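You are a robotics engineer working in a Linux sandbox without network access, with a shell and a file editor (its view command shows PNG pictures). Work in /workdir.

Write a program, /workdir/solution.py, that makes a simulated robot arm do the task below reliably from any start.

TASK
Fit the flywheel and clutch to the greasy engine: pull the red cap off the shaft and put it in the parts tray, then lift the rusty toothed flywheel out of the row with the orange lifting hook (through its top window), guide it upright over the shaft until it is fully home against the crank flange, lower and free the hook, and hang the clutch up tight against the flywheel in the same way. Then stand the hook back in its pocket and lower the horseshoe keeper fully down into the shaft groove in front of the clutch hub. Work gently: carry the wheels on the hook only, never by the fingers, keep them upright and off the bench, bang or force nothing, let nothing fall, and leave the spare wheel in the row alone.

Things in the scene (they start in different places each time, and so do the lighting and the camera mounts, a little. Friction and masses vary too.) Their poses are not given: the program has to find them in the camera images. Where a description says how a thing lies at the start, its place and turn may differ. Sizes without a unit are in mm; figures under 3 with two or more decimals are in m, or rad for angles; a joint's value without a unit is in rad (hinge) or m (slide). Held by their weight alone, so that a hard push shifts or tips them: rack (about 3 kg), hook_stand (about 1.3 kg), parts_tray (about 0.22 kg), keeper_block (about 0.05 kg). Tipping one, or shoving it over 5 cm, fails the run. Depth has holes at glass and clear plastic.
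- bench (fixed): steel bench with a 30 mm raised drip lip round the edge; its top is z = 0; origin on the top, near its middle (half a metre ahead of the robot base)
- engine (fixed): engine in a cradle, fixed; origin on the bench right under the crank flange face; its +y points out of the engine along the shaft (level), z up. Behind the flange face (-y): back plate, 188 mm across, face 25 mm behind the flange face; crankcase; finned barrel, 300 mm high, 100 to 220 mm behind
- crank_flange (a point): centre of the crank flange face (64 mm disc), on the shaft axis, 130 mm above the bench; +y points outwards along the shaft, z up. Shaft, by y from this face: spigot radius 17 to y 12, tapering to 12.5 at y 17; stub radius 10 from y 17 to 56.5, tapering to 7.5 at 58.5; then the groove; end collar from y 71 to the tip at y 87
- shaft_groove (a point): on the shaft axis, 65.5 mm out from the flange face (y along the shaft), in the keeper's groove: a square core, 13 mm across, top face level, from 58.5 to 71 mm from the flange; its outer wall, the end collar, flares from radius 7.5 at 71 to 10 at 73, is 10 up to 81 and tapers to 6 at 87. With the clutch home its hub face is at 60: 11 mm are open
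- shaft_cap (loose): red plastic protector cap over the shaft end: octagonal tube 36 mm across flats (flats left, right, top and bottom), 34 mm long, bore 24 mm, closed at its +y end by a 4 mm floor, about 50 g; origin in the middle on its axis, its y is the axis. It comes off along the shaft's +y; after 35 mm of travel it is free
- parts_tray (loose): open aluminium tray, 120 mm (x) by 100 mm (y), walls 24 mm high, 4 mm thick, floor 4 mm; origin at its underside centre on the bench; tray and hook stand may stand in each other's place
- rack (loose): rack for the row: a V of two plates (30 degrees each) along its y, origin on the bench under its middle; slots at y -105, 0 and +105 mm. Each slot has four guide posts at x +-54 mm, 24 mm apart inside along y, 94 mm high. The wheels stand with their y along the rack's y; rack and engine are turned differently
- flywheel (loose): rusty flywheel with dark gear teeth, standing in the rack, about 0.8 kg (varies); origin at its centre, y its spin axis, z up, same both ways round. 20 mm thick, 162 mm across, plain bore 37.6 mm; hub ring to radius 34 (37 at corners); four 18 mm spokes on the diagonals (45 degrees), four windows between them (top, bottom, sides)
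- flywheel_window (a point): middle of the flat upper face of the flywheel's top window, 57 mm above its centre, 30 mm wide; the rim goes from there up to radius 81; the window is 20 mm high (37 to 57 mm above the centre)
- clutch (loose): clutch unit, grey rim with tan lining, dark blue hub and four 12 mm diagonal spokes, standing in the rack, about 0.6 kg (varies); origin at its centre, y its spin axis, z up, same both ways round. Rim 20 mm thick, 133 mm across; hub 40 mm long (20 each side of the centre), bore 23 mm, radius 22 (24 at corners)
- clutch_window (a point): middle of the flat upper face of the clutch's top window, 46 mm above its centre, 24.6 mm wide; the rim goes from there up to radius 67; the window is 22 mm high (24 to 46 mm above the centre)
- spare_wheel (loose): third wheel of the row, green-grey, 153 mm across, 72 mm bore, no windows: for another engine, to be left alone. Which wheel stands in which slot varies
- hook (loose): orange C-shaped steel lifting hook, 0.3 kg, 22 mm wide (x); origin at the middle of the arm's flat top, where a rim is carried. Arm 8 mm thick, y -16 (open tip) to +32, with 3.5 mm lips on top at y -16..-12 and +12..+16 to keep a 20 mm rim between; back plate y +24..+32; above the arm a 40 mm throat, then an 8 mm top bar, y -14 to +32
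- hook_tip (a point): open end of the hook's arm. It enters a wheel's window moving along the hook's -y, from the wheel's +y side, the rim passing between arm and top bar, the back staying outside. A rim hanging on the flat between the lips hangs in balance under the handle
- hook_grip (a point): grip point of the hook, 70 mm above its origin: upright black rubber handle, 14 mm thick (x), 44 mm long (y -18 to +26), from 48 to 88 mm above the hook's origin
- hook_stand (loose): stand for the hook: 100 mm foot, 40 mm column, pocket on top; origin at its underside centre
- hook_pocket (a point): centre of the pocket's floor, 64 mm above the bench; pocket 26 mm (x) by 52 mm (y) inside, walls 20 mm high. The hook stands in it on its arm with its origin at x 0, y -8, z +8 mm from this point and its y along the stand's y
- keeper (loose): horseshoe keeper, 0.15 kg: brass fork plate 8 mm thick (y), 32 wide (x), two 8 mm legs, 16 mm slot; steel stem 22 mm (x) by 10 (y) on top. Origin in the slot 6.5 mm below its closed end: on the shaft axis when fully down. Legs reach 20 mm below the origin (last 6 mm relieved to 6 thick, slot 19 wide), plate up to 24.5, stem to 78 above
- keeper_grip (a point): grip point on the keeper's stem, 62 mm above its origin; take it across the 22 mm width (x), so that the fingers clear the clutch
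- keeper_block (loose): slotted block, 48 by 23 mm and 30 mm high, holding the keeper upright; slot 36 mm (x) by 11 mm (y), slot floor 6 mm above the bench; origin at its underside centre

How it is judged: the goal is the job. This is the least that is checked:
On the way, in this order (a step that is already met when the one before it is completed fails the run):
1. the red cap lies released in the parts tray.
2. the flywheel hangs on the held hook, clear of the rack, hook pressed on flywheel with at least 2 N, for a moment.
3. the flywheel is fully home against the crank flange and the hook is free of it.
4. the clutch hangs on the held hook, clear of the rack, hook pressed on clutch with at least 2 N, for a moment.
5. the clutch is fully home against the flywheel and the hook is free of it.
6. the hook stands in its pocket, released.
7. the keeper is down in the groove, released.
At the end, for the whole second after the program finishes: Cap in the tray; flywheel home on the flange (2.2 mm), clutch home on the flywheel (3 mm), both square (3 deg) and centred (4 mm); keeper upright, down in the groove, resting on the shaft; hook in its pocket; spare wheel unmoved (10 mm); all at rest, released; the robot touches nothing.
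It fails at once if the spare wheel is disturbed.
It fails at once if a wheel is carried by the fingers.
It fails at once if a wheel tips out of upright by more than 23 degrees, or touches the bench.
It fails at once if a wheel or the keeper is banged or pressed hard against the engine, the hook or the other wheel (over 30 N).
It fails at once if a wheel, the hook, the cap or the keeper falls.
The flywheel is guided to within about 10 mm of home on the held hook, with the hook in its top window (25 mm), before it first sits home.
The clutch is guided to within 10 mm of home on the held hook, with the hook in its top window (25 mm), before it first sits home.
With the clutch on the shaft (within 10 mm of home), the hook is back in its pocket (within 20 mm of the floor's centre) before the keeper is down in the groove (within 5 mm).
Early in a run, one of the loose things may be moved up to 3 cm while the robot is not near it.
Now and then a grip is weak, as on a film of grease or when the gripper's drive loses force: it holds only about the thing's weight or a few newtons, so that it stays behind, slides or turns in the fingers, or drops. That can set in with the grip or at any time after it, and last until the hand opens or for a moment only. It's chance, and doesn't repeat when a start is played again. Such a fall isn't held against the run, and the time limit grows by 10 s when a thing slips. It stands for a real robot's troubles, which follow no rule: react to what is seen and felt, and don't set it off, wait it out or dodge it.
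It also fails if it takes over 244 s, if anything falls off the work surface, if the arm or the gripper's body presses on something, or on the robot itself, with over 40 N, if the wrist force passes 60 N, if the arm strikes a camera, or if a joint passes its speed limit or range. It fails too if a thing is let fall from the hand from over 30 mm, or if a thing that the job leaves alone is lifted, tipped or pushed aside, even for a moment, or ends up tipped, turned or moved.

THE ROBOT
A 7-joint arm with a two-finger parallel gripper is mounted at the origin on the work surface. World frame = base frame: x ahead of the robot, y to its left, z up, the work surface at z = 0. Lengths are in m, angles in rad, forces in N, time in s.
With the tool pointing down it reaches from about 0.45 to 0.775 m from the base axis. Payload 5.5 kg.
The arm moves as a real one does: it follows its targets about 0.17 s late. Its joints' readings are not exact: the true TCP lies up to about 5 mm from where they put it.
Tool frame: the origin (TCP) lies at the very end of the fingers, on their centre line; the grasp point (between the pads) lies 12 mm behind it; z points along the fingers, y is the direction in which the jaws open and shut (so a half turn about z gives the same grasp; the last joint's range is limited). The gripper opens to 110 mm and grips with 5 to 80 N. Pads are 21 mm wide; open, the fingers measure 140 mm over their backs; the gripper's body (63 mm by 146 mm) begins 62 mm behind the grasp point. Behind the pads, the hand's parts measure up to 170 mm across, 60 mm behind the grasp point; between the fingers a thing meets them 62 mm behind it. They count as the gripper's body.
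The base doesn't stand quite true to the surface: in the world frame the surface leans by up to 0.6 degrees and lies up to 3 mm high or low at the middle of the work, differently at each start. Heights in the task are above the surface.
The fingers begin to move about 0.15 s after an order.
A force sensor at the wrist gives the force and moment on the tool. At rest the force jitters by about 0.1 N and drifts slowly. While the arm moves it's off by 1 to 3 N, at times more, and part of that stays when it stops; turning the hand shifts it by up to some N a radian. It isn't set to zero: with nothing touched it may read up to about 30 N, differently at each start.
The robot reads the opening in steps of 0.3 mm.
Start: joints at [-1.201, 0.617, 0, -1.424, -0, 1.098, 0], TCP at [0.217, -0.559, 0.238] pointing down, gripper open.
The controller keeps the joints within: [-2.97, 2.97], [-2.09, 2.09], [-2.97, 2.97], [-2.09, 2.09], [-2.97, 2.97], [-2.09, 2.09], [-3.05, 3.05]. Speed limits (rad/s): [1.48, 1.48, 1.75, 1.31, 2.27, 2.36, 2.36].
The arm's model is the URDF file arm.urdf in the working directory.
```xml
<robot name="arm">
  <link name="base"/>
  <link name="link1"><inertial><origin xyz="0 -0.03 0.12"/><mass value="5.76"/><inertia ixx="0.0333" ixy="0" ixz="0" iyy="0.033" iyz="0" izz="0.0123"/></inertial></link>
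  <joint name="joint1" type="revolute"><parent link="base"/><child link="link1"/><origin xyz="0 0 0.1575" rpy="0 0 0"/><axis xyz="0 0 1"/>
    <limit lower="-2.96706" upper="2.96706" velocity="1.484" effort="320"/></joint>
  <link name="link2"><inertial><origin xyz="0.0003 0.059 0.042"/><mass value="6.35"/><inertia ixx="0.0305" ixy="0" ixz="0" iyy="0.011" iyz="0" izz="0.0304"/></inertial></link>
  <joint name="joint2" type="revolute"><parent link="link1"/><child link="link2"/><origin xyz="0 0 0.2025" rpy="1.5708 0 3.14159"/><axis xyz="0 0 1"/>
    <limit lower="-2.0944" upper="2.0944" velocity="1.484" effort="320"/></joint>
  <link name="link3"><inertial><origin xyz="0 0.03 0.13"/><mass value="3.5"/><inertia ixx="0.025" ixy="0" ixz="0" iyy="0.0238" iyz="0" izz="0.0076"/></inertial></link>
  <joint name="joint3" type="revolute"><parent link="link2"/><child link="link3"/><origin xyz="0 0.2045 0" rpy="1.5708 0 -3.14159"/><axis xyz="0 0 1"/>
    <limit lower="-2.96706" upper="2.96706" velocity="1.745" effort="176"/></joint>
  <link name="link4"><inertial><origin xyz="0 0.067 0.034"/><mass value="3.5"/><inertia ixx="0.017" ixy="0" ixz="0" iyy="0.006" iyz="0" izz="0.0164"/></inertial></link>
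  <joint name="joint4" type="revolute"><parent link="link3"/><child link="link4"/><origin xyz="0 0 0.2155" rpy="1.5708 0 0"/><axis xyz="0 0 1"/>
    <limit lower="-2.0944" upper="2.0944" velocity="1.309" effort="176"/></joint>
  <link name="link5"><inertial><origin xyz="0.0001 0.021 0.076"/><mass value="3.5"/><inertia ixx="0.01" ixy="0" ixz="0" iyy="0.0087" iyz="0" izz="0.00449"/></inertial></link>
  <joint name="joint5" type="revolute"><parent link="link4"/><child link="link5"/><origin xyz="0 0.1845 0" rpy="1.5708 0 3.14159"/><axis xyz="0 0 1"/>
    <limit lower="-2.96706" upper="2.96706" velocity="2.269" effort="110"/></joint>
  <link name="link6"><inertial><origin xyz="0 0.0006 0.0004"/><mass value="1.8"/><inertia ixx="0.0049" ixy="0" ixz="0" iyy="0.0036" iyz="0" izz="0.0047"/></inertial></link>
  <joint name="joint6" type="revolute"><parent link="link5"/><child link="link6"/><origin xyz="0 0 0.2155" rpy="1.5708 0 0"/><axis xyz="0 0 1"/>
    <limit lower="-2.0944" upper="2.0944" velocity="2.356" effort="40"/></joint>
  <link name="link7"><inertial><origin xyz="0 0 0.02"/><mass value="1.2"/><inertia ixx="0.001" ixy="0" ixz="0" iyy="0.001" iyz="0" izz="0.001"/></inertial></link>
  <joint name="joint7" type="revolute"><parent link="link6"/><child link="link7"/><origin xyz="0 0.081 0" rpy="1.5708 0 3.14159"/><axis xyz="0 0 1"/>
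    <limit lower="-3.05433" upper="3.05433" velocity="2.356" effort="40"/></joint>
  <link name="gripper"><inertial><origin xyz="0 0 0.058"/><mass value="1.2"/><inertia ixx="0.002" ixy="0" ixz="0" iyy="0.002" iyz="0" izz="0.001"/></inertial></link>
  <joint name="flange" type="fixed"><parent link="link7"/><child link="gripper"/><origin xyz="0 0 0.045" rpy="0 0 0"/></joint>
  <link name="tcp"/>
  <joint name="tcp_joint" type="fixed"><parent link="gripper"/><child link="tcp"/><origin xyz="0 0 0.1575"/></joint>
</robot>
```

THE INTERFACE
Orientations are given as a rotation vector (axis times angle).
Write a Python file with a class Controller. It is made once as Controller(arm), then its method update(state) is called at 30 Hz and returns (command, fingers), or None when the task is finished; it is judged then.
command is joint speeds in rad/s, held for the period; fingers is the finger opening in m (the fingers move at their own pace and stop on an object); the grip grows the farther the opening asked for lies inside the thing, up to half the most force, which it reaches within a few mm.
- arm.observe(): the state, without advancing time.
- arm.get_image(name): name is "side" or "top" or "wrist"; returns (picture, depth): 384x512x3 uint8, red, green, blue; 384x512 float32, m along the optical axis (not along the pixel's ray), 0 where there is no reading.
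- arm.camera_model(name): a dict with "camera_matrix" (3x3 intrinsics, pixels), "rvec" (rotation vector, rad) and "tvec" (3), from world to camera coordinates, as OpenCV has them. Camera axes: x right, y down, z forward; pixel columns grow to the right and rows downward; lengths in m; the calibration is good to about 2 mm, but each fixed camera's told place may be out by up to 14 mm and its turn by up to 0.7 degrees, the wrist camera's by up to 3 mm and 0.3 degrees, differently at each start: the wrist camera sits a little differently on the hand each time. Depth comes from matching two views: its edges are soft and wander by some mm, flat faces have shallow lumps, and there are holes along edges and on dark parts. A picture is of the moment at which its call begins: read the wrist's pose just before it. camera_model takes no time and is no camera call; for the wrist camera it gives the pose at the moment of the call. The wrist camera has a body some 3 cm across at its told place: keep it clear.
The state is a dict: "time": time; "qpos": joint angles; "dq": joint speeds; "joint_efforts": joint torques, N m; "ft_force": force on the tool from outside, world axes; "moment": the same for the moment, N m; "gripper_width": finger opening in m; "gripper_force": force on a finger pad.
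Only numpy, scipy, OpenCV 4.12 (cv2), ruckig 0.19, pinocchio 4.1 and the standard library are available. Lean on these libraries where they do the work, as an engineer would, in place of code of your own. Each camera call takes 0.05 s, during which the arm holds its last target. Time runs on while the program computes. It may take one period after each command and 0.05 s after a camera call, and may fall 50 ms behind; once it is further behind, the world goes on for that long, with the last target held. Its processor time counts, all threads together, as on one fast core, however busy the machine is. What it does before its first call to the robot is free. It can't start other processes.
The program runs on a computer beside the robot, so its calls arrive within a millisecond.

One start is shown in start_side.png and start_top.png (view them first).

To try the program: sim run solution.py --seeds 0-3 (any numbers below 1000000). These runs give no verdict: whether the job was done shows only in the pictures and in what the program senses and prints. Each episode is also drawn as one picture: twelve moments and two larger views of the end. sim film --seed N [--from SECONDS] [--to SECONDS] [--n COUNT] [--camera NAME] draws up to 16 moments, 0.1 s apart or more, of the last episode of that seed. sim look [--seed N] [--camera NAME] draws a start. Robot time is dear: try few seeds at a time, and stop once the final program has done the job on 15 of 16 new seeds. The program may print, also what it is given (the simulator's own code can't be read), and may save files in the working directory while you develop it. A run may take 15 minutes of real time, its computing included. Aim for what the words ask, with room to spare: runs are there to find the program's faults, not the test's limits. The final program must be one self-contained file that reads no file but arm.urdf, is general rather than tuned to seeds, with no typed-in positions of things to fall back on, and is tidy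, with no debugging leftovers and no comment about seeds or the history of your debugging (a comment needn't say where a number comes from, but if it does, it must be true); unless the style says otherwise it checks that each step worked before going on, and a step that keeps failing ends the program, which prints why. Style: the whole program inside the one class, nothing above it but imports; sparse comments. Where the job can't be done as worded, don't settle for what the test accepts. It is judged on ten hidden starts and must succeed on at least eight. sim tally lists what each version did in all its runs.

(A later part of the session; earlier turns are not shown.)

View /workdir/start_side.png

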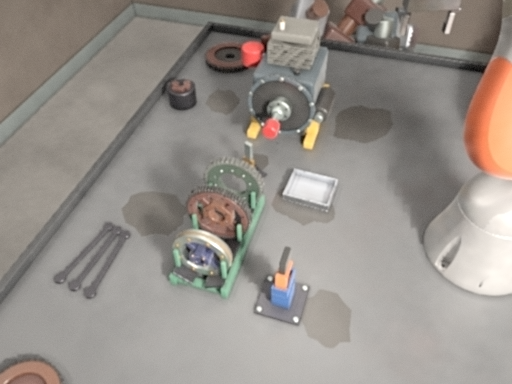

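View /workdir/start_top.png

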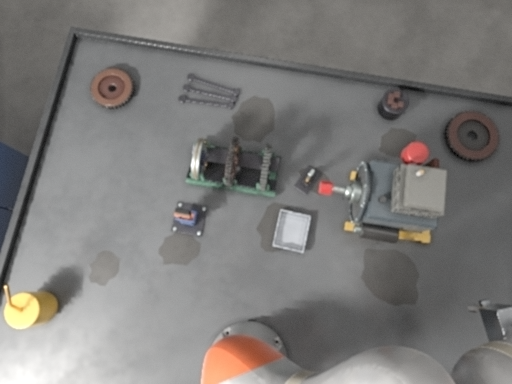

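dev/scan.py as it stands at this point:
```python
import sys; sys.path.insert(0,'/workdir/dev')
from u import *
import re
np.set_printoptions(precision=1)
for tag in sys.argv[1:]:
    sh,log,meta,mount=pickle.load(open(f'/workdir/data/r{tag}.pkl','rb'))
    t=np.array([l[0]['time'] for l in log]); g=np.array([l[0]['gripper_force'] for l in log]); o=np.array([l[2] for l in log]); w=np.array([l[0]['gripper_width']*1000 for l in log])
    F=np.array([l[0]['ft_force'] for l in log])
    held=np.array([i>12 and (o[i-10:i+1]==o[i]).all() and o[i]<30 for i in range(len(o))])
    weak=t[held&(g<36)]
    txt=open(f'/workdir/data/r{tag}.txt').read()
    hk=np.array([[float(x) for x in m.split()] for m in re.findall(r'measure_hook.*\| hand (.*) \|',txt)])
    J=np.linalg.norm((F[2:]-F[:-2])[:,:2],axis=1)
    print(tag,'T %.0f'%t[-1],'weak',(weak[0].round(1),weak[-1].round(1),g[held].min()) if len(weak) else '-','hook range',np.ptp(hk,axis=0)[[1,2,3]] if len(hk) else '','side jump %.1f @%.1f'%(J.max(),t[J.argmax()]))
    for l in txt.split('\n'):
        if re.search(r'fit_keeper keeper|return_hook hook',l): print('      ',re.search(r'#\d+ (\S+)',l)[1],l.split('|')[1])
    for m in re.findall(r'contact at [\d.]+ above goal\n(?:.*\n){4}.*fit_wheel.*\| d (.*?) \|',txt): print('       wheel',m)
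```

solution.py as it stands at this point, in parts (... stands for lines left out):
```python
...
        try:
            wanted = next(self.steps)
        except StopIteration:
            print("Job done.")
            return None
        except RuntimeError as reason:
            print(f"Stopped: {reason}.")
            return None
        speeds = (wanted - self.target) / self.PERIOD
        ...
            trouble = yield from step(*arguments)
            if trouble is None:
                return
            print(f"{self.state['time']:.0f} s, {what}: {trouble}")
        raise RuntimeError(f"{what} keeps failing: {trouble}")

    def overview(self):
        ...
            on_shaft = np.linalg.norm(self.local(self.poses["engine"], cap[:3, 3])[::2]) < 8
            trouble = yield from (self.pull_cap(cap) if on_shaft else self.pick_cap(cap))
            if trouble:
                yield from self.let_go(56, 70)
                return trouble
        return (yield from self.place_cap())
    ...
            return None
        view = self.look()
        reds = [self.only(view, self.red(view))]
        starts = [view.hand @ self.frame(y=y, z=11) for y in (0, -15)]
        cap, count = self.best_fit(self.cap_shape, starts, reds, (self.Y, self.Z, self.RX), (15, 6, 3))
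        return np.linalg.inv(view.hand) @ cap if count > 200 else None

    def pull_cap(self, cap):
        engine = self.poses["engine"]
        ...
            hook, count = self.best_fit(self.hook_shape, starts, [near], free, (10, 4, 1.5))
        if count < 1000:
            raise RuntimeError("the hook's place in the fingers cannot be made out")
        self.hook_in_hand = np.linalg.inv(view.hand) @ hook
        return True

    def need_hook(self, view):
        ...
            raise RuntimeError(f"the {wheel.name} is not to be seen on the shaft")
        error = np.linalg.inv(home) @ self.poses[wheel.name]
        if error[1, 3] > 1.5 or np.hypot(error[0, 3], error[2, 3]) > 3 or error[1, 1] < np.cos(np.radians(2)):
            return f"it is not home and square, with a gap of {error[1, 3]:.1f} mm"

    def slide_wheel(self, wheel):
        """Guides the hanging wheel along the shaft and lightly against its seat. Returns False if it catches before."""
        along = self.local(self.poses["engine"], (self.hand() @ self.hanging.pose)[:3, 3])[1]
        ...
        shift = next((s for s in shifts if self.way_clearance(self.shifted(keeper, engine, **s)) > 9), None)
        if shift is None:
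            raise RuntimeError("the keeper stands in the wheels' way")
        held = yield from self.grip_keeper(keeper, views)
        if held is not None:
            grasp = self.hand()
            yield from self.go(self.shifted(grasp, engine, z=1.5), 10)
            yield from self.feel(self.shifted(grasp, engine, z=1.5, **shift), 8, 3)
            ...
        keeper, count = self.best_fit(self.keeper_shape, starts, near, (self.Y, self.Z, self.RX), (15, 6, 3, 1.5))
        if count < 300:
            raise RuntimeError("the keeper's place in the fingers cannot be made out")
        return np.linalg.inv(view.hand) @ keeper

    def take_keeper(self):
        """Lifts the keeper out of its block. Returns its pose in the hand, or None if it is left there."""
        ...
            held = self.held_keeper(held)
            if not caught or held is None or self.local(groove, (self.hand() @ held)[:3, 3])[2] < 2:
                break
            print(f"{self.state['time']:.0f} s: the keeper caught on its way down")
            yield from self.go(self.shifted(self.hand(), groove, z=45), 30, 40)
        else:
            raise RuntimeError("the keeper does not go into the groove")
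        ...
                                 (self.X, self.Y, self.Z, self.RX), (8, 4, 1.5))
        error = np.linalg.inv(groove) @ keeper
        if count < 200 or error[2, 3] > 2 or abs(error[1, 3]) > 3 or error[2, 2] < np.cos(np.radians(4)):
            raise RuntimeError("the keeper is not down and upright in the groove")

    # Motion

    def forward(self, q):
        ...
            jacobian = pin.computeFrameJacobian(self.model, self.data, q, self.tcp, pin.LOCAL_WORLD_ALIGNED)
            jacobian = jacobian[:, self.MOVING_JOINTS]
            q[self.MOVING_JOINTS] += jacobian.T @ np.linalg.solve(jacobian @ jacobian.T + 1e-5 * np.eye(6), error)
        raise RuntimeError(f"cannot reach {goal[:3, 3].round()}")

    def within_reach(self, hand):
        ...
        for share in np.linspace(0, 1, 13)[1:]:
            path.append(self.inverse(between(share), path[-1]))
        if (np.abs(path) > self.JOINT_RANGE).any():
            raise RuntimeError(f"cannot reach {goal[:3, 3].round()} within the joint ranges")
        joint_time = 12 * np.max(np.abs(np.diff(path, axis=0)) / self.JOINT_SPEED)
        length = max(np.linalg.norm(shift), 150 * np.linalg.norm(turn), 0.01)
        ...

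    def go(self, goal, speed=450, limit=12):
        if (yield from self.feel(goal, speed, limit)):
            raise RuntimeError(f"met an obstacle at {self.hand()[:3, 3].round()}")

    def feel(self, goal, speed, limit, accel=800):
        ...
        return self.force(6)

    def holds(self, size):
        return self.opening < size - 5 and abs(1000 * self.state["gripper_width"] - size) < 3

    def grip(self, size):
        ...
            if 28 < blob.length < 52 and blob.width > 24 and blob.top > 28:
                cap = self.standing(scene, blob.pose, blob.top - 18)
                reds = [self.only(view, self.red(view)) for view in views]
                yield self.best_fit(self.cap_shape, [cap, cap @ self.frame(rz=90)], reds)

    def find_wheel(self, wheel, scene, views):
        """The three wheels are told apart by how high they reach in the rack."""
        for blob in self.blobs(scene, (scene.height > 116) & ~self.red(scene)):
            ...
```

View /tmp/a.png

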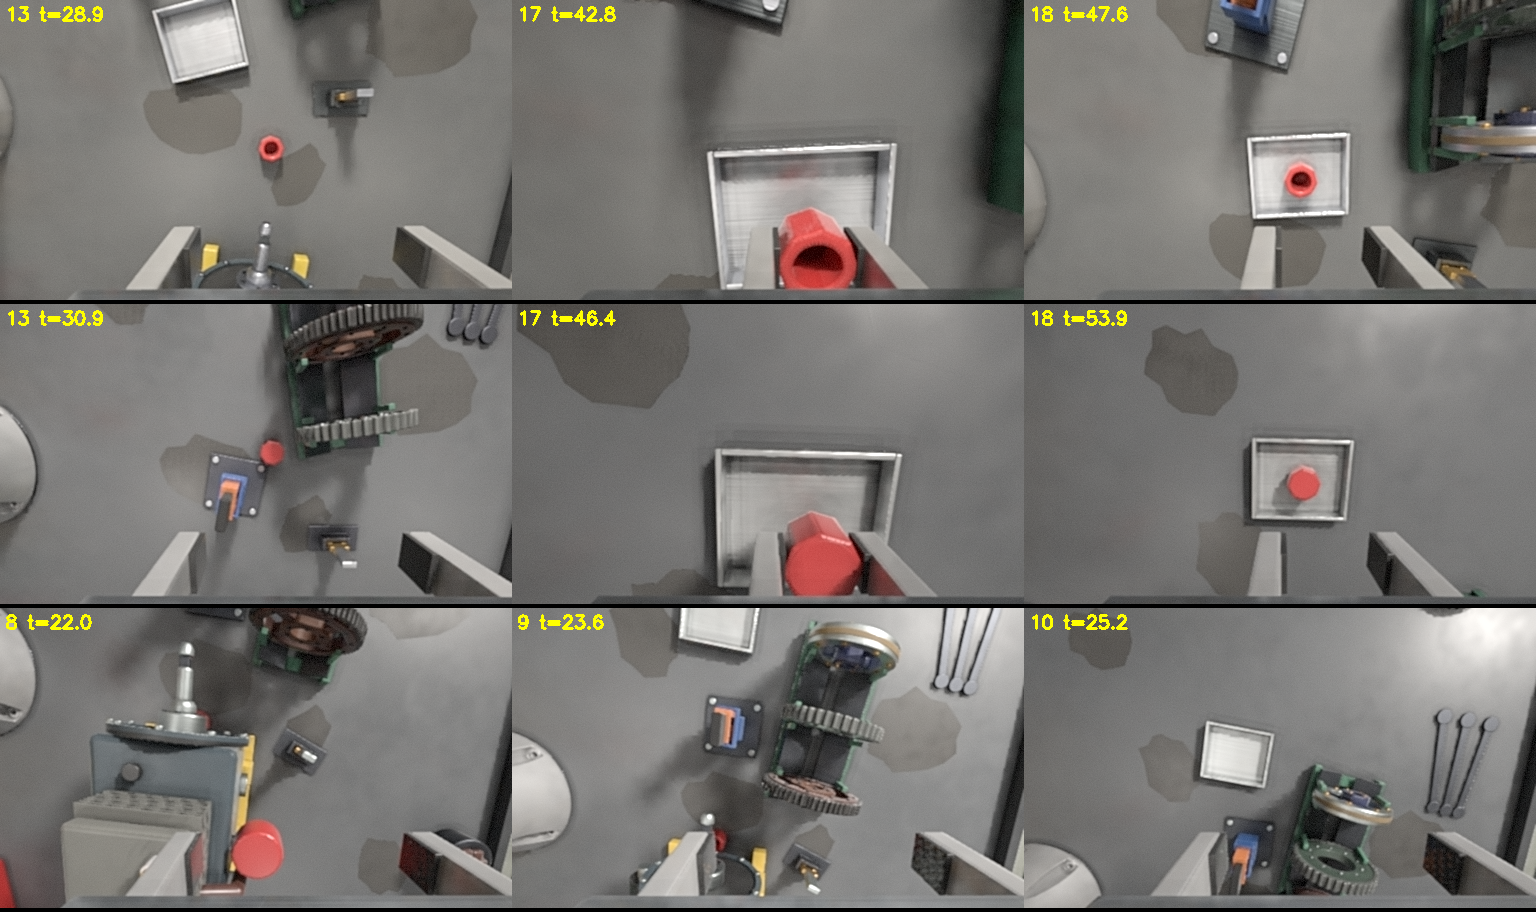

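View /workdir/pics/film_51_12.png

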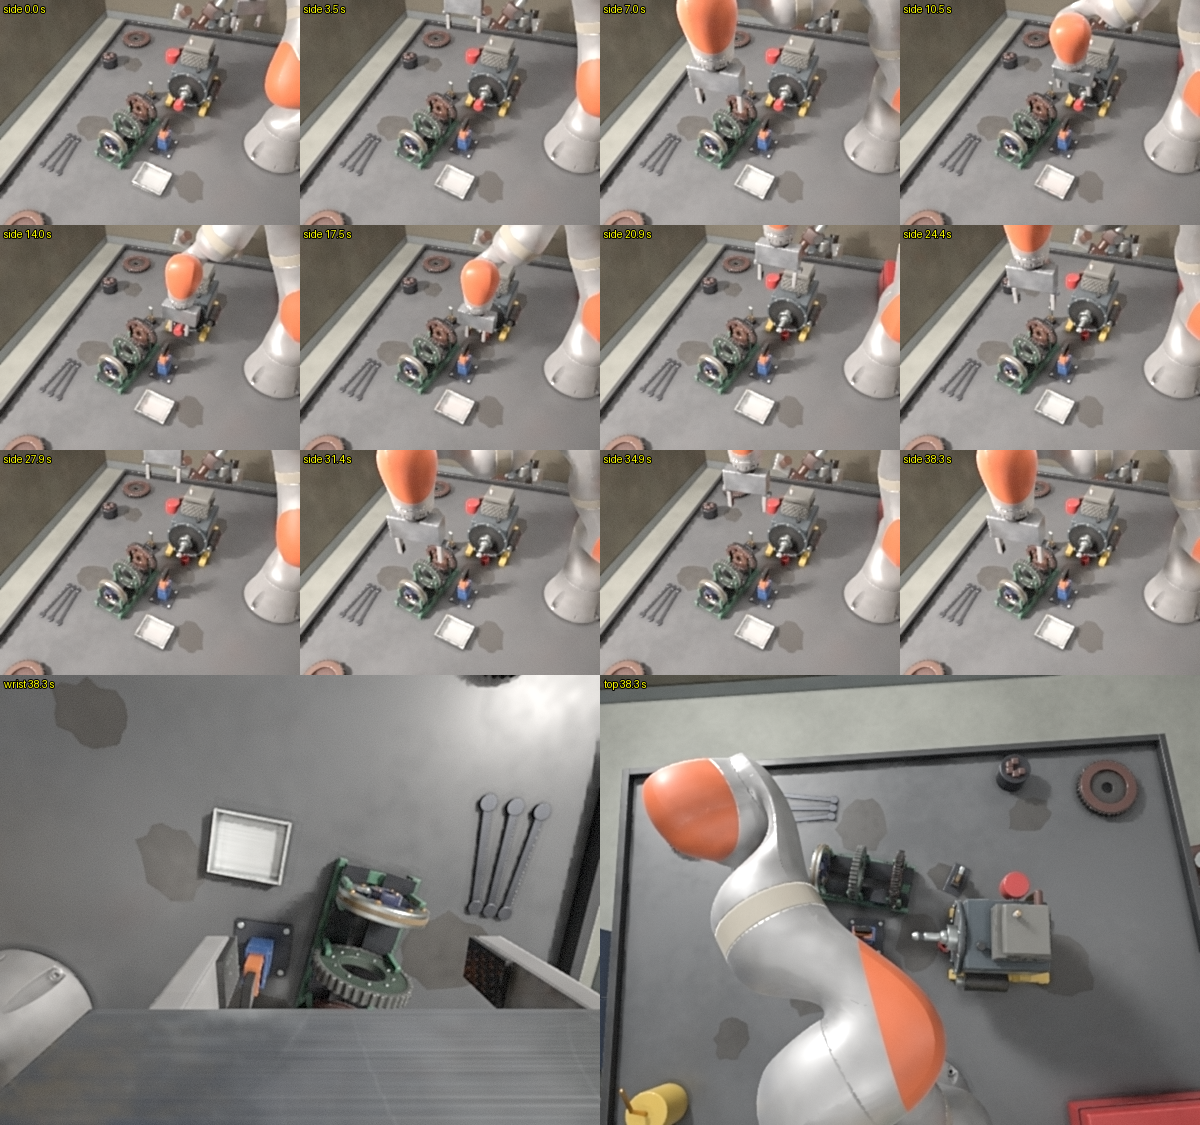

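```bash
cd /workdir; python3 - <<'E'
s=open('solution.py').read()
def rep(a,b):
    global s
    assert s.count(a)==1,(s.count(a),a)
    s=s.replace(a,b)
s=s.replace("holds(35)","holds(36)").replace("grip(35)","grip(36)")
rep('''["gripper_width"] - size) < 3''','''["gripper_width"] - size) < 3.5''')
rep("let_go(56, 70)","let_go(50, 190)")
rep('''        starts = [view.hand @ self.frame(y=y, z=11) for y in (0, -15)]
''','''        starts = [view.hand @ self.frame(y=y, z=11, rx=tilt) for y, tilt in ((0, 0), (-15, 0), (0, 90))]
''')
rep('''                yield self.best_fit(self.cap_shape, [cap, cap @ self.frame(rz=90)], reds)
''','''                yield self.best_fit(self.cap_shape, [cap, cap @ self.frame(rz=90)], reds)
                yield self.fit(self.cap_shape, cap @ self.frame(rx=90), reds, (self.X, self.Y, self.Z, self.RY))
''')
rep('''            print(f"{self.state['time']:.0f} s, {what}: {trouble}")
''','''            self.report(f"{what}: {trouble}")
''')
rep('''            print(f"{self.state['time']:.0f} s: the keeper caught on its way down")
''','''            self.report("the keeper caught on its way down")
''')
rep('''            print("Job done.")''','''            self.report("job done")''')
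rep('''            print(f"Stopped: {reason}.")''','''            self.report(f"stopped, because {reason}")''')
rep('''    # The job
''','''    def report(self, text):
        print(f"{self.state['time']:.0f} s: {text}")

    def note_slip(self, name, before, after):
        moved = np.linalg.norm((after - before)[:3, 3])
        if moved > 2.5:
            self.report(f"the {name} has moved {moved:.0f} mm in the fingers")
        return after

    # The job
''')
rep('''        return np.linalg.inv(view.hand) @ cap if count > 200 else None''','''        return self.note_slip("cap", starts[0], cap) and 0''') if False else None
rep('''        self.hook_in_hand = np.linalg.inv(view.hand) @ hook
        return True''','''        self.note_slip("hook", before, hook)
        self.hook_in_hand = np.linalg.inv(view.hand) @ hook
        return True''')
rep('''        return np.linalg.inv(view.hand) @ keeper
''','''        self.note_slip("keeper", view.hand @ held, keeper)
        return np.linalg.inv(view.hand) @ keeper
''')
rep('''        return np.linalg.inv(view.hand) @ cap if count > 200 else None
''','''        if count < 200:
            return None
        self.note_slip("cap", starts[0], cap)
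        return np.linalg.inv(view.hand) @ cap
''')
rep('''mm in the fingers")
        return after
''','''mm in the fingers")
''')
rep('''with a gap of {error[1, 3]:.1f} mm"
''','''with a gap of {error[1, 3]:.1f} mm"
        self.report(f"the {wheel.name} is home (gap seen: {error[1, 3]:.1f} mm)")
''')
rep('''            raise RuntimeError("the keeper is not down and upright in the groove")
''','''            raise RuntimeError("the keeper is not down and upright in the groove")
        self.report(f"the keeper is down (height seen: {error[2, 3]:.1f} mm)")
''')
rep('''        held = yield from self.grip_keeper(keeper, views)
        if held is not None:
''','''        self.report("sliding the keeper's block out of the wheels' way")
        if (yield from self.grip_keeper(keeper, views)) is not None:
''')
rep('''f"cannot reach {goal[:3, 3].round()}")''','''f"the arm cannot reach {goal[:3, 3].round()}")''')
rep('''f"cannot reach {goal[:3, 3].round()} within the joint ranges"''','''f"the way to {goal[:3, 3].round()} leaves the joint ranges"''')
rep('''f"met an obstacle at''','''f"the hand met an obstacle at''')
open('solution.py','w').write(s)
E
cat solution.py; awk 'length>120' solution.py | wc -l
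```

```bash
cd /workdir; (sim run dev/run.py --seeds 4; sim run dev/run.py --seeds 18) | grep -v printed; for t in 19826 9450; do sed -n '/making way/,/lifting the fly/p' data/r$t.txt | cut -c1-170; done; python3 dev/scan.py 19826 9450
```

```text
from collections import deque
from functools import partial
from types import SimpleNamespace

import cv2
import numpy as np
import pinocchio as pin
from ruckig import InputParameter, Ruckig, Trajectory
from scipy import ndimage
from scipy.optimize import least_squares


class Controller:
    """Fits flywheel, clutch and keeper to the engine.

    Units are mm, degrees and N, except for joints (rad). Poses are 4x4 matrices. The "hand" frame lies
    at the TCP, with x along the jaws, y towards the wrist camera and z back up the fingers. Whatever
    takes time is a generator that yields one joint target per control period.
    """

    PERIOD = 1 / 30
    JOINT_RANGE = np.array([2.97, 2.09, 2.97, 2.09, 2.97, 2.09, 3.05]) - 0.015
    JOINT_SPEED = np.array([1.48, 1.48, 1.75, 1.31, 2.27, 2.36, 2.36])
    MOVING_JOINTS = [0, 1, 3, 4, 5, 6]
    TOOL_TO_HAND = np.array([[0., -1, 0, 0], [-1, 0, 0, 0], [0, 0, -1, 0], [0, 0, 0, 1]])
    SHOULDER = np.array([0, 0, 360.])
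    WRIST_IN_HAND = np.array([0, 0, 283.5])
    WRIST_REACH = (420, 806)
    X, Y, Z, RX, RY, RZ = range(6)

    # radius and face: the outline as the camera sees it (teeth averaged) and the end of the full-thickness rim
    FLYWHEEL = SimpleNamespace(name="flywheel", radius=78, face=71, window=57, hub=34, bore=18.8, half_length=10,
                               spoke=18, seat=17, home=10, racked=102, envelope=84)
    CLUTCH = SimpleNamespace(name="clutch", radius=65.3, face=65.3, window=46, hub=22, bore=11.5, half_length=20,
                             spoke=12, seat=10, home=40, racked=85, envelope=70)
    SHAFT_HEIGHT = 130
    SHAFT_TIP = 87
    CAP_ON_SHAFT = 75
    GROOVE = 65.5
    HOOK_HEIGHT = 72
    KEEPER_HEIGHT = 26
    ROW_TOP = 186
    POST_TOP = 94
    TIP_GAP = 4  # between the shaft's tip and a wheel that comes down in front of it
    HOOK_DROP = 8  # from the top of a window to the hook's flat while it goes in or out
    HOOK_CLEAR = 40  # from a wheel's middle plane to the withdrawn hook
    HOOK_GRIP = (0, -4, -54)  # the hook's origin in the hand
    TOUCH_SPEED = 1.5  # the arm is stiff: a rigid touch peaks at some 4 N for each mm/s

    def __init__(self, arm):
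        self.arm = arm
        self.model = pin.buildModelFromUrdf("arm.urdf")
        self.data = self.model.createData()
        self.tcp = self.model.getFrameId("tcp")
        self.state = None
        self.target = None
        self.opening = 110.
        self.forces = deque(maxlen=6)
        self.mount = np.eye(4)
        self.poses = {}
        self.hook_in_hand = None
        self.hanging = None
        self.steps = self.job()

    def update(self, state):
        self.state = state
        self.forces.append(np.array(state["ft_force"]))
        if self.target is None:
            self.target = np.array(state["qpos"])
        try:
            wanted = next(self.steps)
        except StopIteration:
            self.report("job done")
            return None
        except RuntimeError as reason:
            self.report(f"stopped, because {reason}")
            return None
        speeds = (wanted - self.target) / self.PERIOD
        speeds /= max(1, np.max(np.abs(speeds) / (0.85 * self.JOINT_SPEED)))
        self.target = self.target + speeds * self.PERIOD
        return speeds, self.opening / 1000

    def report(self, text):
        print(f"{self.state['time']:.0f} s: {text}")

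    def note_slip(self, name, before, after):
        moved = np.linalg.norm((after - before)[:3, 3])
        if moved > 2.5:
            self.report(f"the {name} has moved {moved:.0f} mm in the fingers")

    # The job

    def job(self):
        self.calibrate_camera()
        yield from self.retry("surveying the bench", self.survey)
        yield from self.retry("measuring the engine", self.measure_engine)
        yield from self.retry("putting the cap in the tray", self.stow_cap)
        yield from self.retry("making way for the wheels", self.make_way)
        for wheel in (self.FLYWHEEL, self.CLUTCH):
            yield from self.retry(f"lifting the {wheel.name}", self.lift_wheel, wheel)
            yield from self.carry_wheel(wheel)
            yield from self.retry(f"seating the {wheel.name}", self.seat_wheel, wheel)
        yield from self.retry("standing the hook in its pocket", self.return_hook)
        yield from self.retry("fitting the keeper", self.fit_keeper)

    def retry(self, what, step, *arguments):
        """A step returns None when it has worked, and otherwise what went wrong."""
        for _ in range(4):
            trouble = yield from step(*arguments)
            if trouble is None:
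                return
            self.report(f"{what}: {trouble}")
        raise RuntimeError(f"{what} keeps failing: {trouble}")

    def overview(self):
        views = []
        for y in (-170, 60, 290):
            yield from self.travel(self.frame(540, y, 380), 380)
            views.append(self.look())
        return views

    def survey(self):
        views = yield from self.overview()
        for name in ("engine", "flywheel", "clutch", "hook", "tray", "keeper"):
            if self.spot(name, views, anywhere=True) is None:
                return f"cannot find the {name}"

    def measure_engine(self):
        engine = self.poses["engine"]
        yield from self.travel(engine @ self.frame(25, 100, 95, rx=-22), 260)
        views = [self.look()]
        engine, _ = self.fit(self.capped_engine_shape, engine, self.near_shaft(engine, views), gates=(15, 8, 4))
        views.append((yield from self.look_from(engine @ self.frame(25, 45, 60))))
        engine = self.standing(views[1], engine, self.SHAFT_HEIGHT)
        engine, count = self.fit(self.engine_shape, engine, self.near_shaft(engine, views, 52), gates=(5, 3, 2))
        if count < 1500:
            return "the shaft is not where it was seen"
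        self.poses["engine"] = engine
        self.poses["cap"] = engine @ self.frame(y=self.CAP_ON_SHAFT)

    # The cap

    def stow_cap(self):
        if not self.holds(36):
            cap = yield from self.search_cap()
            if cap is None:
                return "it is not to be seen"
            if self.in_tray(cap):
                return None
            on_shaft = np.linalg.norm(self.local(self.poses["engine"], cap[:3, 3])[::2]) < 8
            trouble = yield from (self.pull_cap(cap) if on_shaft else self.pick_cap(cap))
            if trouble:
                yield from self.let_go(50, 190)
                return trouble
        return (yield from self.place_cap())

    def search_cap(self):
        self.opening = 110.
        yield from self.wait(0.5)
        if self.spot("cap", [self.look()]) is None:
            if self.spot("cap", (yield from self.overview()), anywhere=True) is None:
                return None
            x, y, _ = self.poses["cap"][:3, 3]
            yield from self.travel(self.frame(x, y - 25, 330), 380)
            return self.spot("cap", [self.look()])
        return self.poses["cap"]

    def in_tray(self, cap):
        x, y, z = np.abs(self.local(self.poses["tray"], cap[:3, 3]))
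        return x < 42 and y < 32 and z < 27

    def held_cap(self):
        """The cap's pose in the hand, or None if it has gone."""
        if not self.holds(36):
            return None
        view = self.look()
        reds = [self.only(view, self.red(view))]
        starts = [view.hand @ self.frame(y=y, z=11, rx=tilt) for y, tilt in ((0, 0), (-15, 0), (0, 90))]
        cap, count = self.best_fit(self.cap_shape, starts, reds, (self.Y, self.Z, self.RX), (15, 6, 3))
        if count < 200:
            return None
        self.note_slip("cap", starts[0], cap)
        return np.linalg.inv(view.hand) @ cap

    def pull_cap(self, cap):
        engine = self.poses["engine"]
        grasp = engine @ self.frame(*self.local(engine, cap[:3, 3])) @ self.frame(z=-11)
        self.opening = 56.
        yield from self.go(grasp @ self.frame(z=45))
        yield from self.go(grasp, 80)
        if not (yield from self.grip(36)):
            return "the fingers missed it"
        along = self.local(engine, cap[:3, 3])[1]
        free = self.SHAFT_TIP + 17 + 5
        while along < free:
            yield from self.go(self.shifted(self.hand(), engine, y=free + 4 - along), 30, 20)
            held = self.held_cap()
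            if held is not None:
                along = self.local(engine, (self.hand() @ held)[:3, 3])[1]
            if held is None or along < self.SHAFT_TIP - 3:
                return "it slipped in the fingers"

    def pick_cap(self, cap):
        view = self.look()
        yaw = (self.yaw(cap) + 45) % 90 - 45
        grasps = [self.frame(*cap[:3, 3], rz=yaw + turn) @ self.frame(rx=tilt) @ self.frame(z=-8)
                  for tilt in (0, -20, 20) for turn in (0, -90, 90)]
        grasp = self.roomy(grasps, [self.only(view, np.linalg.norm(view.points - cap[:3, 3], axis=1) > 31)], 50)
        if grasp is None:
            raise RuntimeError("there is no room for the hand around the fallen cap")
        self.opening = 50.
        yield from self.approach(grasp, 40)
        yield from self.go(grasp, 15, 4)
        if not (yield from self.grip(36)):
            return "the fingers missed it"
        yield from self.go(grasp @ self.frame(z=100), 150)

    def place_cap(self):
        views = []
        for y in (-85, 5):
            yield from self.travel(self.poses["tray"] @ self.frame(y=y, z=275), 275)
            views.append(self.look())
            if not self.holds(36):
                return "it fell from the fingers"
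        tray = self.spot("tray", views[:1])
        if tray is None:
            return "the tray is not to be seen"
        floors = [tray @ self.frame(x, y, 4, rz=turn) for turn in (0, 20, -20, 45, -45, -70, -90)
                  for x in (0, -9, 9) for y in (0, -14, 14)]
        place = self.roomy([floor @ self.frame(z=7) for floor in floors],
                           [self.only(view, (view.height > 30) & (view.height < 225)) for view in views], 46)
        if place is None:
            raise RuntimeError("there is no room for the hand over the tray")
        yield from self.approach(place, 45)
        held = self.held_cap()
        if held is None:
            yield from self.let_go(46, 190)
            return "it fell from the fingers"
        corners = self.world(held, np.array([(0, y, z) for y in (-17, 17) for z in (-18, 18)]))
        place = place @ self.frame(z=-7 - min(corners[:, 2].min(), -2))
        yield from self.go(place @ self.frame(z=7), 60)
        if not (yield from self.touch(place @ self.frame(z=2.5), 5)):
            yield from self.touch(place @ self.frame(z=-1.5))
        yield from self.let_go(46, 190)
        cap = self.spot("cap", [self.look()], anywhere=True)
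        if cap is None or not self.in_tray(cap):
            return "it does not lie in the tray"

    # The hook

    def take_hook(self):
        self.opening = 110.
        yield from self.travel(self.poses["hook"] @ self.frame(-25, 0, 140), 230)
        views = [self.look()]
        hook = self.spot("hook", views)
        if hook is None:
            return "it is not on its stand"
        views.append((yield from self.look_from(hook @ self.frame(70, 5, 135))))
        self.poses["stand"], _ = self.fit(self.stand_shape, hook, views)
        hook, _ = self.fit(self.hook_shape, hook, views, gates=(5, 3, 2))
        held = self.frame(*self.HOOK_GRIP)
        grasp = self.hand_for(hook, held)
        self.opening = 36.
        yield from self.go(grasp @ self.frame(z=80))
        yield from self.go(grasp, 120)
        if (yield from self.grip(14)):
            self.hook_in_hand = held
            yield from self.go(grasp @ self.frame(z=8), 25)
            if self.measure_hook(self.look()) and self.hook_is_firm():
                yield from self.go(grasp @ self.frame(z=28), 60)
                return None
            if self.hook_in_hand is not None:
                yield from self.touch(self.hook_at(hook), 4)
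        self.hook_in_hand = None
        yield from self.let_go(36, 80)
        return "it slipped in the fingers"

    def measure_hook(self, view):
        """Updates the hook's place in the hand. Returns False if it is not there."""
        if not self.holds(14):
            self.hook_in_hand = None
            return False
        near = self.only(view, np.abs(self.local(view.hand, view.points)[:, 0]) < 12)
        before = view.hand @ self.hook_in_hand
        free = (self.Y, self.Z, self.RX)
        hook, count = self.fit(self.hook_shape, before, [near], free, (6, 3, 1.5))
        if count < 2800:
            starts = [view.hand @ self.frame(z=12, rx=tilt) @ self.frame(*self.HOOK_GRIP) @ self.frame(z=-12 - slide)
                      for tilt in (0, -15, 15) for slide in (0, 12, 24)]
            hook, count = self.best_fit(self.hook_shape, starts, [near], free, (10, 4, 1.5))
        if count < 1000:
            raise RuntimeError("the hook's place in the fingers cannot be made out")
        self.note_slip("hook", before, hook)
        self.hook_in_hand = np.linalg.inv(view.hand) @ hook
        return True

    def need_hook(self, view):
        if not self.measure_hook(view):
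            raise RuntimeError("the hook has slid out of the fingers at the wheel")

    def hook_is_firm(self):
        moved = np.linalg.norm(self.hook_in_hand[:3, 3] - self.HOOK_GRIP)
        return moved < 2.5 and self.state["gripper_force"] > 25

    def ready_hook(self):
        """Ends with the hook firmly in the hand. A grip that has slipped is renewed at the stand."""
        if self.hook_in_hand is not None and not self.hook_is_firm():
            yield from self.retry("standing the hook down for a new grip", self.return_hook)
        if self.hook_in_hand is None:
            yield from self.retry("taking the hook", self.take_hook)

    def hook_at(self, pose, **offset):
        return self.hand_for(pose @ self.frame(**offset), self.hook_in_hand)

    def return_hook(self):
        if self.hook_in_hand is None:
            yield from self.retry("taking the hook", self.take_hook)
        yield from self.travel(self.hook_at(self.poses["stand"], x=25, y=-50, z=75), 285)
        view = self.look()
        if not self.measure_hook(view):
            return "it fell from the fingers"
        stand, count = self.fit(self.stand_shape, self.poses["stand"], [self.only(view, self.off_hand(view))],
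                                gates=(12, 6, 3, 2))
        if count < 500:
            return "the stand is not where it was"
        if np.linalg.norm((stand - self.poses["stand"])[:3, 3]) > 2.5:
            self.poses["stand"] = stand
        stand = self.poses["hook"] = self.poses["stand"]
        yield from self.go(self.hook_at(stand, z=50))
        if not self.measure_hook(self.look()):
            return "it fell from the fingers"
        yield from self.go(self.hook_at(stand, z=24), 100)
        for z, speed in ((17, 4), (2, 15)):
            if (yield from self.touch(self.hook_at(stand, z=z), speed, 3)):
< truncated lines 335-828 >
    def standing(self, view, pose, height=None):
        """The pose set upright on the bench as this view sees it, at a height above it if one is given."""
        a, b, c = view.bench
        x, y, z = pose[:3, 3]
        z = z if height is None else a * x + b * y + c + height
        return self.frame(x, y, z, np.degrees(b), -np.degrees(a)) @ self.frame(rz=self.yaw(pose))

    # Shapes, as signed distances from points in the thing's own frame

    @staticmethod
    def meet(*distances):
        d = np.array(distances)
        return np.sqrt((np.maximum(d, 0) ** 2).sum(0)) + np.minimum(d.max(0), 0)

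    @staticmethod
    def span(value, low, high):
        return np.abs(value - (low + high) / 2) - (high - low) / 2

    @staticmethod
    def polygon(p, sides):
        step = 2 * np.pi / sides
        angle = (np.arctan2(p[:, 0], p[:, 2]) + step / 2) % step - step / 2
        return np.hypot(p[:, 0], p[:, 2]) * np.cos(angle)

    def box(self, p, half_x, y, z):
        return self.meet(np.abs(p[:, 0]) - half_x, self.span(p[:, 1], *y), self.span(p[:, 2], *z))

    def disc(self, p, radius, y):
        return self.meet(np.hypot(p[:, 0], p[:, 2]) - radius, self.span(p[:, 1], *y))

    def fingers_shape(self, p, opening):
        x, y = np.abs(p[:, 0]) - opening / 2, np.abs(p[:, 1]) - 10.5
        pads = self.meet(self.span(x, 0, 15), y, self.span(p[:, 2], 0, 25.5))
        return np.minimum(pads, self.meet(self.span(x, 3.5, 15), y, self.span(p[:, 2], 0, 74)))

    def hand_shape(self, p, opening):
        """Fingers, body and camera, each with the space above it."""
        camera = self.box(p - (-26, 0, 0), 20, (0, 85), (115, 400))
        return np.min([self.box(p, opening / 2 + 15, (-10.5, 10.5), (0, 400)),
                       self.box(p, 73, (-31.5, 31.5), (72, 400)), camera], 0)

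    def engine_shape(self, p):
        parts = ((94, (-60, -25)), (32, (-40, 0)), (17, (-10, 12)), (14, (0, 16)), (10, (-10, 57)),
                 (6.5, (0, 87)), (10, (72, 82)))
        return np.min([self.disc(p, *part) for part in parts], 0)

    def cap_shape(self, p):
        return self.meet(self.polygon(p, 8) - 18, np.abs(p[:, 1]) - 17)

    def capped_engine_shape(self, p):
        return np.minimum(self.engine_shape(p), self.cap_shape(p - (0, self.CAP_ON_SHAFT, 0)))

    def wheel_shape(self, p, wheel):
        r, y = np.hypot(p[:, 0], p[:, 2]), np.abs(p[:, 1])
        rim = self.meet(np.maximum(r - wheel.face, wheel.window - self.polygon(p, 12)), y - 10)
        teeth = self.meet(self.span(r, wheel.window + 5, wheel.radius), y - 8)
        hub = self.meet(np.maximum(self.polygon(p, 8) - wheel.hub, wheel.bore - r), y - wheel.half_length)
        diagonal = np.abs(np.abs(p[:, 0]) - np.abs(p[:, 2])) / np.sqrt(2)
        spokes = self.meet(diagonal - wheel.spoke / 2, self.span(r, wheel.hub - 2, wheel.window + 6), y - 8)
        return np.min([rim, teeth, hub, spokes], 0)

    def hook_shape(self, p):
        parts = ((7, (-18, 26), (46, 88)), (11, (-14, 32), (40, 48)), (11, (24, 32), (-8, 48)),
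                 (11, (-16, 32), (-8, 0)))
        return np.min([self.box(p, *part) for part in parts], 0)

    def stand_shape(self, p):
        """In the frame of a hook that stands in the pocket."""
        pocket = np.maximum(self.box(p, 17, (-22, 38), (-12, 12)), -self.box(p, 13, (-18, 34), (-8, 50)))
        return np.min([pocket, self.box(p, 20, (-12, 28), (-72, -12)), self.box(p, 50, (-42, 58), (-80, -66))], 0)

    def keeper_shape(self, p):
        fork = np.maximum(self.box(p, 16, (-4, 4), (-20, 24.5)), -self.box(p, 8, (-9, 9), (-30, 6.5)))
        return np.minimum(fork, self.box(p, 11, (-5, 5), (24.5, 78)))

    # Seeing

    def look(self):
        """The wrist camera's points above the bench, without the flying ones along depth edges."""
        state = self.arm.observe()
        camera = self.arm.camera_model("wrist")
        picture, depth = self.arm.get_image("wrist")
        hand = self.forward(np.array(state["qpos"]))
        to_camera = self.frame(*1000 * np.ravel(camera["tvec"]), *np.degrees(np.ravel(camera["rvec"])))
        lens = hand @ self.mount @ np.linalg.inv(to_camera @ hand)
        depth = 1000 * depth
        smooth = cv2.medianBlur(depth, 3)
        step = cv2.morphologyEx(smooth, cv2.MORPH_GRADIENT, np.ones((3, 3), np.uint8))
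        v, u = np.nonzero((depth > 85) & (step < 4 + 0.035 * smooth))
        rays = np.c_[u, v, np.ones(len(u))] @ np.linalg.inv(camera["camera_matrix"]).T
        points = self.world(lens, rays * depth[v, u, None])
        sample, bench = points[::23], np.zeros(3)
        for gate in (15, 6, 3, 2):
            flat = sample[np.abs(sample[:, 2] - sample[:, :2] @ bench[:2] - bench[2]) < gate]
            bench = np.linalg.lstsq(np.c_[flat[:, :2], np.ones(len(flat))], flat[:, 2], rcond=None)[0]
        height = points[:, 2] - points[:, :2] @ bench[:2] - bench[2]
        view = SimpleNamespace(points=points, height=height, hsv=cv2.cvtColor(picture, cv2.COLOR_RGB2HSV)[v, u],
                               bench=bench, eye=lens[:3, 3], hand=hand, opening=1000 * state["gripper_width"])
        return self.only(view, height > 3)

    def look_from(self, pose):
        yield from self.go(pose)
        return self.look()

    def calibrate_camera(self):
        view = self.look()
        shape = partial(self.fingers_shape, opening=view.opening)
        fingers, count = self.fit(shape, view.hand, [view], (self.X, self.Y, self.Z), (6, 3, 1.5))
        if count < 1000:
            raise RuntimeError("the wrist camera does not show the fingers")
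        self.mount = np.linalg.inv(fingers) @ view.hand

    @staticmethod
    def only(view, mask):
        return SimpleNamespace(**{**vars(view), "points": view.points[mask], "height": view.height[mask],
                                  "hsv": view.hsv[mask]})

    @staticmethod
    def red(view):
        hue, saturation, value = view.hsv.T
        return ((hue < 4) | (hue > 172)) & (saturation > 90) & (value > 110)

    @staticmethod
    def green(view):
        hue, saturation, _ = view.hsv.T
        return (hue > 50) & (hue < 90) & (saturation > 60)

    def off_hand(self, view):
        p = self.local(view.hand, view.points)
        clear = self.box(p, view.opening / 2 + 15, (-11, 11), (0, 200)) > 4
        if self.hook_in_hand is not None:
            clear &= self.hook_shape(self.local(self.hook_in_hand, p)) > 3
        return clear

    def near_shaft(self, engine, views, up_to=100):
        masks = (self.disc(self.local(engine, view.points), 76, (-38, up_to)) < 0 for view in views)
        return [self.only(view, mask & self.off_hand(view)) for view, mask in zip(views, masks)]

    def fit(self, shape, pose, views, free=(X, Y, Z, RZ), gates=(8, 4, 2)):
        """Refines a pose so that the shape meets the seen points. Returns it with the number of points met."""
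        points, eyes = [], []
        for view in views:
            near = view.points[np.abs(view.points - pose[:3, 3]).max(1) < 115]
            near = near[np.abs(shape(self.local(pose, near))) < gates[0] + 4]
            points.append(near)
            eyes.append(np.broadcast_to(view.eye, near.shape))
        stride = sum(map(len, points)) // 3000 + 1
        points, eyes = np.vstack(points)[::stride], np.vstack(eyes)[::stride]

        def change(values):
            full = np.zeros(6)
            full[list(free)] = values
            return self.frame(*full)

        for gate in gates:
            p = self.local(pose, points)
            sight = self.local(pose, eyes) - p
            distance = shape(p)
            p = p[(np.abs(distance) < gate) & (shape(p + 5e-4 * sight) > distance)]
            if len(p) < 20:
                return pose, 0
            result = least_squares(lambda values: shape(self.local(change(values), p)), np.zeros(len(free)),
                                   loss="cauchy", f_scale=gate / 3, ftol=1e-4, max_nfev=15)
            pose = pose @ change(result.x)
        return pose, stride * int((np.abs(result.fun) < 1.5).sum())

    def best_fit(self, shape, starts, *arguments):
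        return max((self.fit(shape, start, *arguments) for start in starts), key=lambda fit: fit[1])

    def blobs(self, view, mask):
        """Connected patches of the chosen points seen from above, each with x along its longer side."""
        view = self.only(view, mask)
        if len(view.points) < 12:
            return
        xy = view.points[:, :2]
        cells = tuple(((xy - xy.min(0)) / 4).astype(int).T)
        grid = np.zeros(np.max(cells, 1) + 1, bool)
        grid[cells] = True
        labels = ndimage.label(grid, np.ones((3, 3)))[0][cells]
        for label in np.flatnonzero(np.bincount(labels) >= 12):
            own = labels == label
            centre, (a, b), angle = cv2.minAreaRect(xy[own].astype(np.float32))
            yaw = (angle + 90 * (b > a) + 90) % 180 - 90
            yield SimpleNamespace(pose=self.frame(*centre, rz=yaw), length=max(a, b), width=min(a, b),
                                  top=np.percentile(view.height[own], 97), count=own.sum())

    def best_turn(self, shape, view, anchor, offset, turns):
        near = view.points[np.abs(view.points - anchor[:3, 3]).max(1) < 115]
        near = near[::len(near) // 1500 + 1]
        poses = [anchor @ self.frame(rz=turn) @ offset for turn in turns]
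        return max(poses, key=lambda pose: np.exp(-(shape(self.local(pose, near)) / 3) ** 2).sum())

    def spot(self, name, views, anywhere=False):
        """Finds a thing in its starting attitude, near its last known place if it has one. Returns the rough pose."""
        scene = SimpleNamespace(bench=np.mean([view.bench for view in views], 0))
        parts = [self.only(view, self.off_hand(view)) for view in views]
        for field in ("points", "height", "hsv"):
            setattr(scene, field, np.concatenate([getattr(part, field) for part in parts]))
        reach = np.hypot(*scene.points[:, :2].T)
        scene = self.only(scene, (reach > 280) & (reach < 860))
        known = None if anywhere else self.poses.get(name)
        if known is not None:
            scene = self.only(scene, np.abs(scene.points - known[:3, 3])[:, :2].max(1) < 150)
        finder = {"engine": self.find_engine, "cap": self.find_cap, "hook": self.find_hook, "tray": self.find_tray,
                  "keeper": self.find_keeper, "flywheel": partial(self.find_wheel, self.FLYWHEEL),
                  "clutch": partial(self.find_wheel, self.CLUTCH)}[name]
        found = [(pose, score) for pose, score in finder(scene, parts)
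                 if known is None or np.linalg.norm((pose - known)[:2, 3]) < 55]
        if not found:
            return None
        self.poses[name] = max(found, key=lambda pair: pair[1])[0]
        return self.poses[name]

    def find_engine(self, scene, views):
        level = self.only(scene, (scene.height > 60) & (scene.height < 175))
        for blob in self.blobs(level, self.red(level)):
            if 25 < blob.length < 50 and blob.width > 20 and abs(blob.top - 147) < 8:
                cap = self.standing(scene, blob.pose, self.SHAFT_HEIGHT)
                engine = self.best_turn(self.capped_engine_shape, level, cap, self.frame(y=-self.CAP_ON_SHAFT),
                                        range(0, 360, 4))
                yield self.fit(self.capped_engine_shape, engine, self.near_shaft(engine, views))

    def find_cap(self, scene, views):
        for blob in self.blobs(scene, self.red(scene) & (scene.height < 175)):
            if 28 < blob.length < 52 and blob.width > 24 and blob.top > 28:
                cap = self.standing(scene, blob.pose, blob.top - 18)
                reds = [self.only(view, self.red(view)) for view in views]
                yield self.best_fit(self.cap_shape, [cap, cap @ self.frame(rz=90)], reds)
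                yield self.fit(self.cap_shape, cap @ self.frame(rx=90), reds, (self.X, self.Y, self.Z, self.RY))

    def find_wheel(self, wheel, scene, views):
        """The three wheels are told apart by how high they reach in the rack."""
        for blob in self.blobs(scene, (scene.height > 116) & ~self.red(scene)):
            if 95 < blob.length < 175 and blob.width < 36 and -4.5 < blob.top - wheel.racked - wheel.radius < 7:
                yield self.standing(scene, blob.pose, wheel.racked), blob.count

    def find_hook(self, scene, views):
        def shape(p):
            return np.minimum(self.hook_shape(p), self.stand_shape(p))

        for blob in self.blobs(scene, scene.height > 130):
            if 35 < blob.length < 60 and blob.width < 28 and abs(blob.top - 160) < 6:
                handle = self.standing(scene, blob.pose, self.HOOK_HEIGHT)
                for turn in (90, -90):
                    pose, _ = self.fit(shape, handle @ self.frame(rz=turn) @ self.frame(y=-4), views)
                    back = self.box(self.local(pose, scene.points), 13, (22, 36), (15, 50)) < 0
                    tip = self.box(self.local(pose, scene.points), 13, (-28, -14), (15, 50)) < 0
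                    yield pose, back.sum() - tip.sum()

    def find_keeper(self, scene, views):
        def shape(p):
            return np.minimum(self.keeper_shape(p), self.box(p, 24, (-11.5, 11.5), (-26, 4)))

        for blob in self.blobs(scene, scene.height > 80):
            if 14 < blob.length < 34 and blob.width < 22 and 99 < blob.top < 110:
                stem = self.standing(scene, self.frame(*blob.pose[:2, 3]), self.KEEPER_HEIGHT)
                yield self.fit(shape, self.best_turn(shape, scene, stem, np.eye(4), range(-90, 90, 6)), views, gates=(5, 3))

    def find_tray(self, scene, views):
        """Matches the outline of the tray's walls against a map of the low points."""
        cell, size = 3, 55
        low = self.only(scene, (scene.height > 11) & (scene.height < 105))
        if len(low.points) < 50:
            return
        corner = low.points[:, :2].min(0) - size * cell / 2
        cells = ((low.points[:, :2] - corner) / cell).round().astype(int)
        walls, other = np.zeros((2, *(cells.max(0) + size // 2 + 2)), np.float32)
        walls[tuple(cells.T)] = 1
        other[tuple(cells[(low.height > 30) | self.green(low)].T)] = 1
        grid = np.c_[cell * (np.indices((size, size)).reshape(2, -1).T - size // 2), np.zeros(size * size)]
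        for yaw in range(-90, 90, 5):
            p = np.abs(self.local(self.frame(rz=yaw), grid))
            outline = np.maximum(p[:, 0] - 58, p[:, 1] - 48).reshape(size, size)
            rim, floor = (np.float32(mask / mask.sum()) for mask in (np.abs(outline) < 3.5, outline < -9))
            match = cv2.matchTemplate(walls, rim - floor, cv2.TM_CCORR) - cv2.matchTemplate(other, rim + floor, cv2.TM_CCORR)
            _, score, _, (j, i) = cv2.minMaxLoc(match)
            if score > 0.4:
                centre = corner + cell * (np.array([i, j]) + size // 2)
                yield self.standing(scene, self.frame(*centre, rz=yaw), 0), score
3
```

```text
seed 4: ran (165.14 s, 0.64 s of it while the program computed)
  peaks (forces smoothed over 0.04 s; joint_speed as a share of its limit): {'wrist_N': 11.63, 'joint_speed': 0.63}
    33 s: sliding the keeper's block out of the wheels' way
    90 s: the flywheel is home (gap seen: 0.4 mm)
    122 s: the clutch is home (gap seen: 0.6 mm)
    164 s: the keeper is down (height seen: 0.4 mm)
    164 s: job done
    tag 19826
seed 4 drawn, picture: /workdir/pics/film_52_4.png
1 run
seed 18: ran (165.18 s, 0.73 s of it while the program computed)
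  peaks (forces smoothed over 0.04 s; joint_speed as a share of its limit): {'wrist_N': 11.35, 'joint_speed': 0.63}
    35 s: sliding the keeper's block out of the wheels' way
    91 s: the flywheel is home (gap seen: -0.5 mm)
    120 s: the clutch is home (gap seen: -0.3 mm)
    164 s: the keeper is down (height seen: 0.1 mm)
    164 s: job done
    tag 9450
seed 18 drawn, picture: /workdir/pics/film_53_18.png
1 run
  28.1 == making way for the wheels
  31.8   fit#12 fit shape n 135 | d -2.3 -3.4 -0.3 0.0 0.0 12.3 | hand 16.4 49.4 -317.1 -0.1 -0.1 0.3 | h 25.7
  33.1   fit#13 fit shape n 790 | d -1.9 -0.1 -0.5 0.0 0.0 -2.9 | hand 25.4 -18.2 -222.2 -0.1 -0.1 3.1 | h 25.3
  35.3   fit#14 fit keeper_shape n 1370 | d -1.7 -0.1 1.8 0.0 0.0 -1.2 | hand -1.7 -0.1 -101.4 -0.0 -0.0 -1.2 | h 26.3
  36.0   move v 60 ok peak [ 0.1  0.4 -0.4] grip 39.9 0.0
  37.1   move v 60 ok peak [0.4 0.3 1. ] grip 39.9 0.0
  38.5   move v 10 ok peak [-0.2 -0.  -0.8] grip 21.6 39.9
  41.2   move v 8 ok peak [-0.6  0.1 -0.5] grip 21.6 39.9
  42.5   move v 1.5 ok peak [ 0.1 -0.2  0.5] grip 21.6 39.9
  46.9   fit#15 fit shape n 152 | d -0.2 -1.7 -0.9 0.0 0.0 -0.2 | hand 21.4 68.0 -317.7 -0.1 -0.1 -12.2 | h 25.1
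  48.2   fit#16 fit shape n 756 | d 0.1 0.8 -0.3 0.0 0.0 2.8 | hand 25.9 -18.4 -222.0 -0.1 -0.1 2.8 | h 25.5
  48.2 == lifting the flywheel
  30.2 == making way for the wheels
  33.8   fit#12 fit shape n 149 | d -1.9 -2.7 -1.6 0.0 0.0 4.6 | hand 17.4 49.4 -314.0 0.9 -0.3 -61.4 | h 24.4
  35.1   fit#13 fit shape n 618 | d 0.6 0.3 -1.1 0.0 0.0 -6.3 | hand 28.7 -19.2 -218.9 0.7 -0.7 -30.3 | h 25.1
  37.5   fit#14 fit keeper_shape n 1538 | d -0.2 -1.0 0.2 0.0 0.0 -4.8 | hand -0.2 -1.0 -96.9 0.0 -0.0 -4.8 | h 25.5
  38.3   move v 60 ok peak [-0.3 -0.4  1. ] grip 39.9 0.0
  39.3   move v 60 ok peak [ 0.2 -0.5  0.7] grip 39.9 0.0
  40.7   move v 10 ok peak [ 0.   0.1 -1.8] grip 21.6 40.0
  43.2   move v 8 ok peak [-0.2 -0.5 -0.5] grip 21.6 40.0
  44.5   move v 1.5 ok peak [ 0.2 -0.   0.9] grip 21.6 40.0
  48.9   fit#15 fit shape n 150 | d -1.0 -0.1 -0.8 0.0 0.0 1.2 | hand 36.1 46.8 -312.9 0.9 -0.3 -64.6 | h 25.2
  50.3   fit#16 fit shape n 577 | d 0.4 -0.1 -0.8 0.0 0.0 7.7 | hand 24.9 -20.0 -218.3 0.8 -0.6 -40.3 | h 25.4
  50.3 == lifting the flywheel
19826 T 164 weak (np.float64(56.3), np.float64(56.6), np.float64(11.771752685308456)) hook range  side jump 3.6 @7.9
9450 T 164 weak - hook range  side jump 2.9 @47.0
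```

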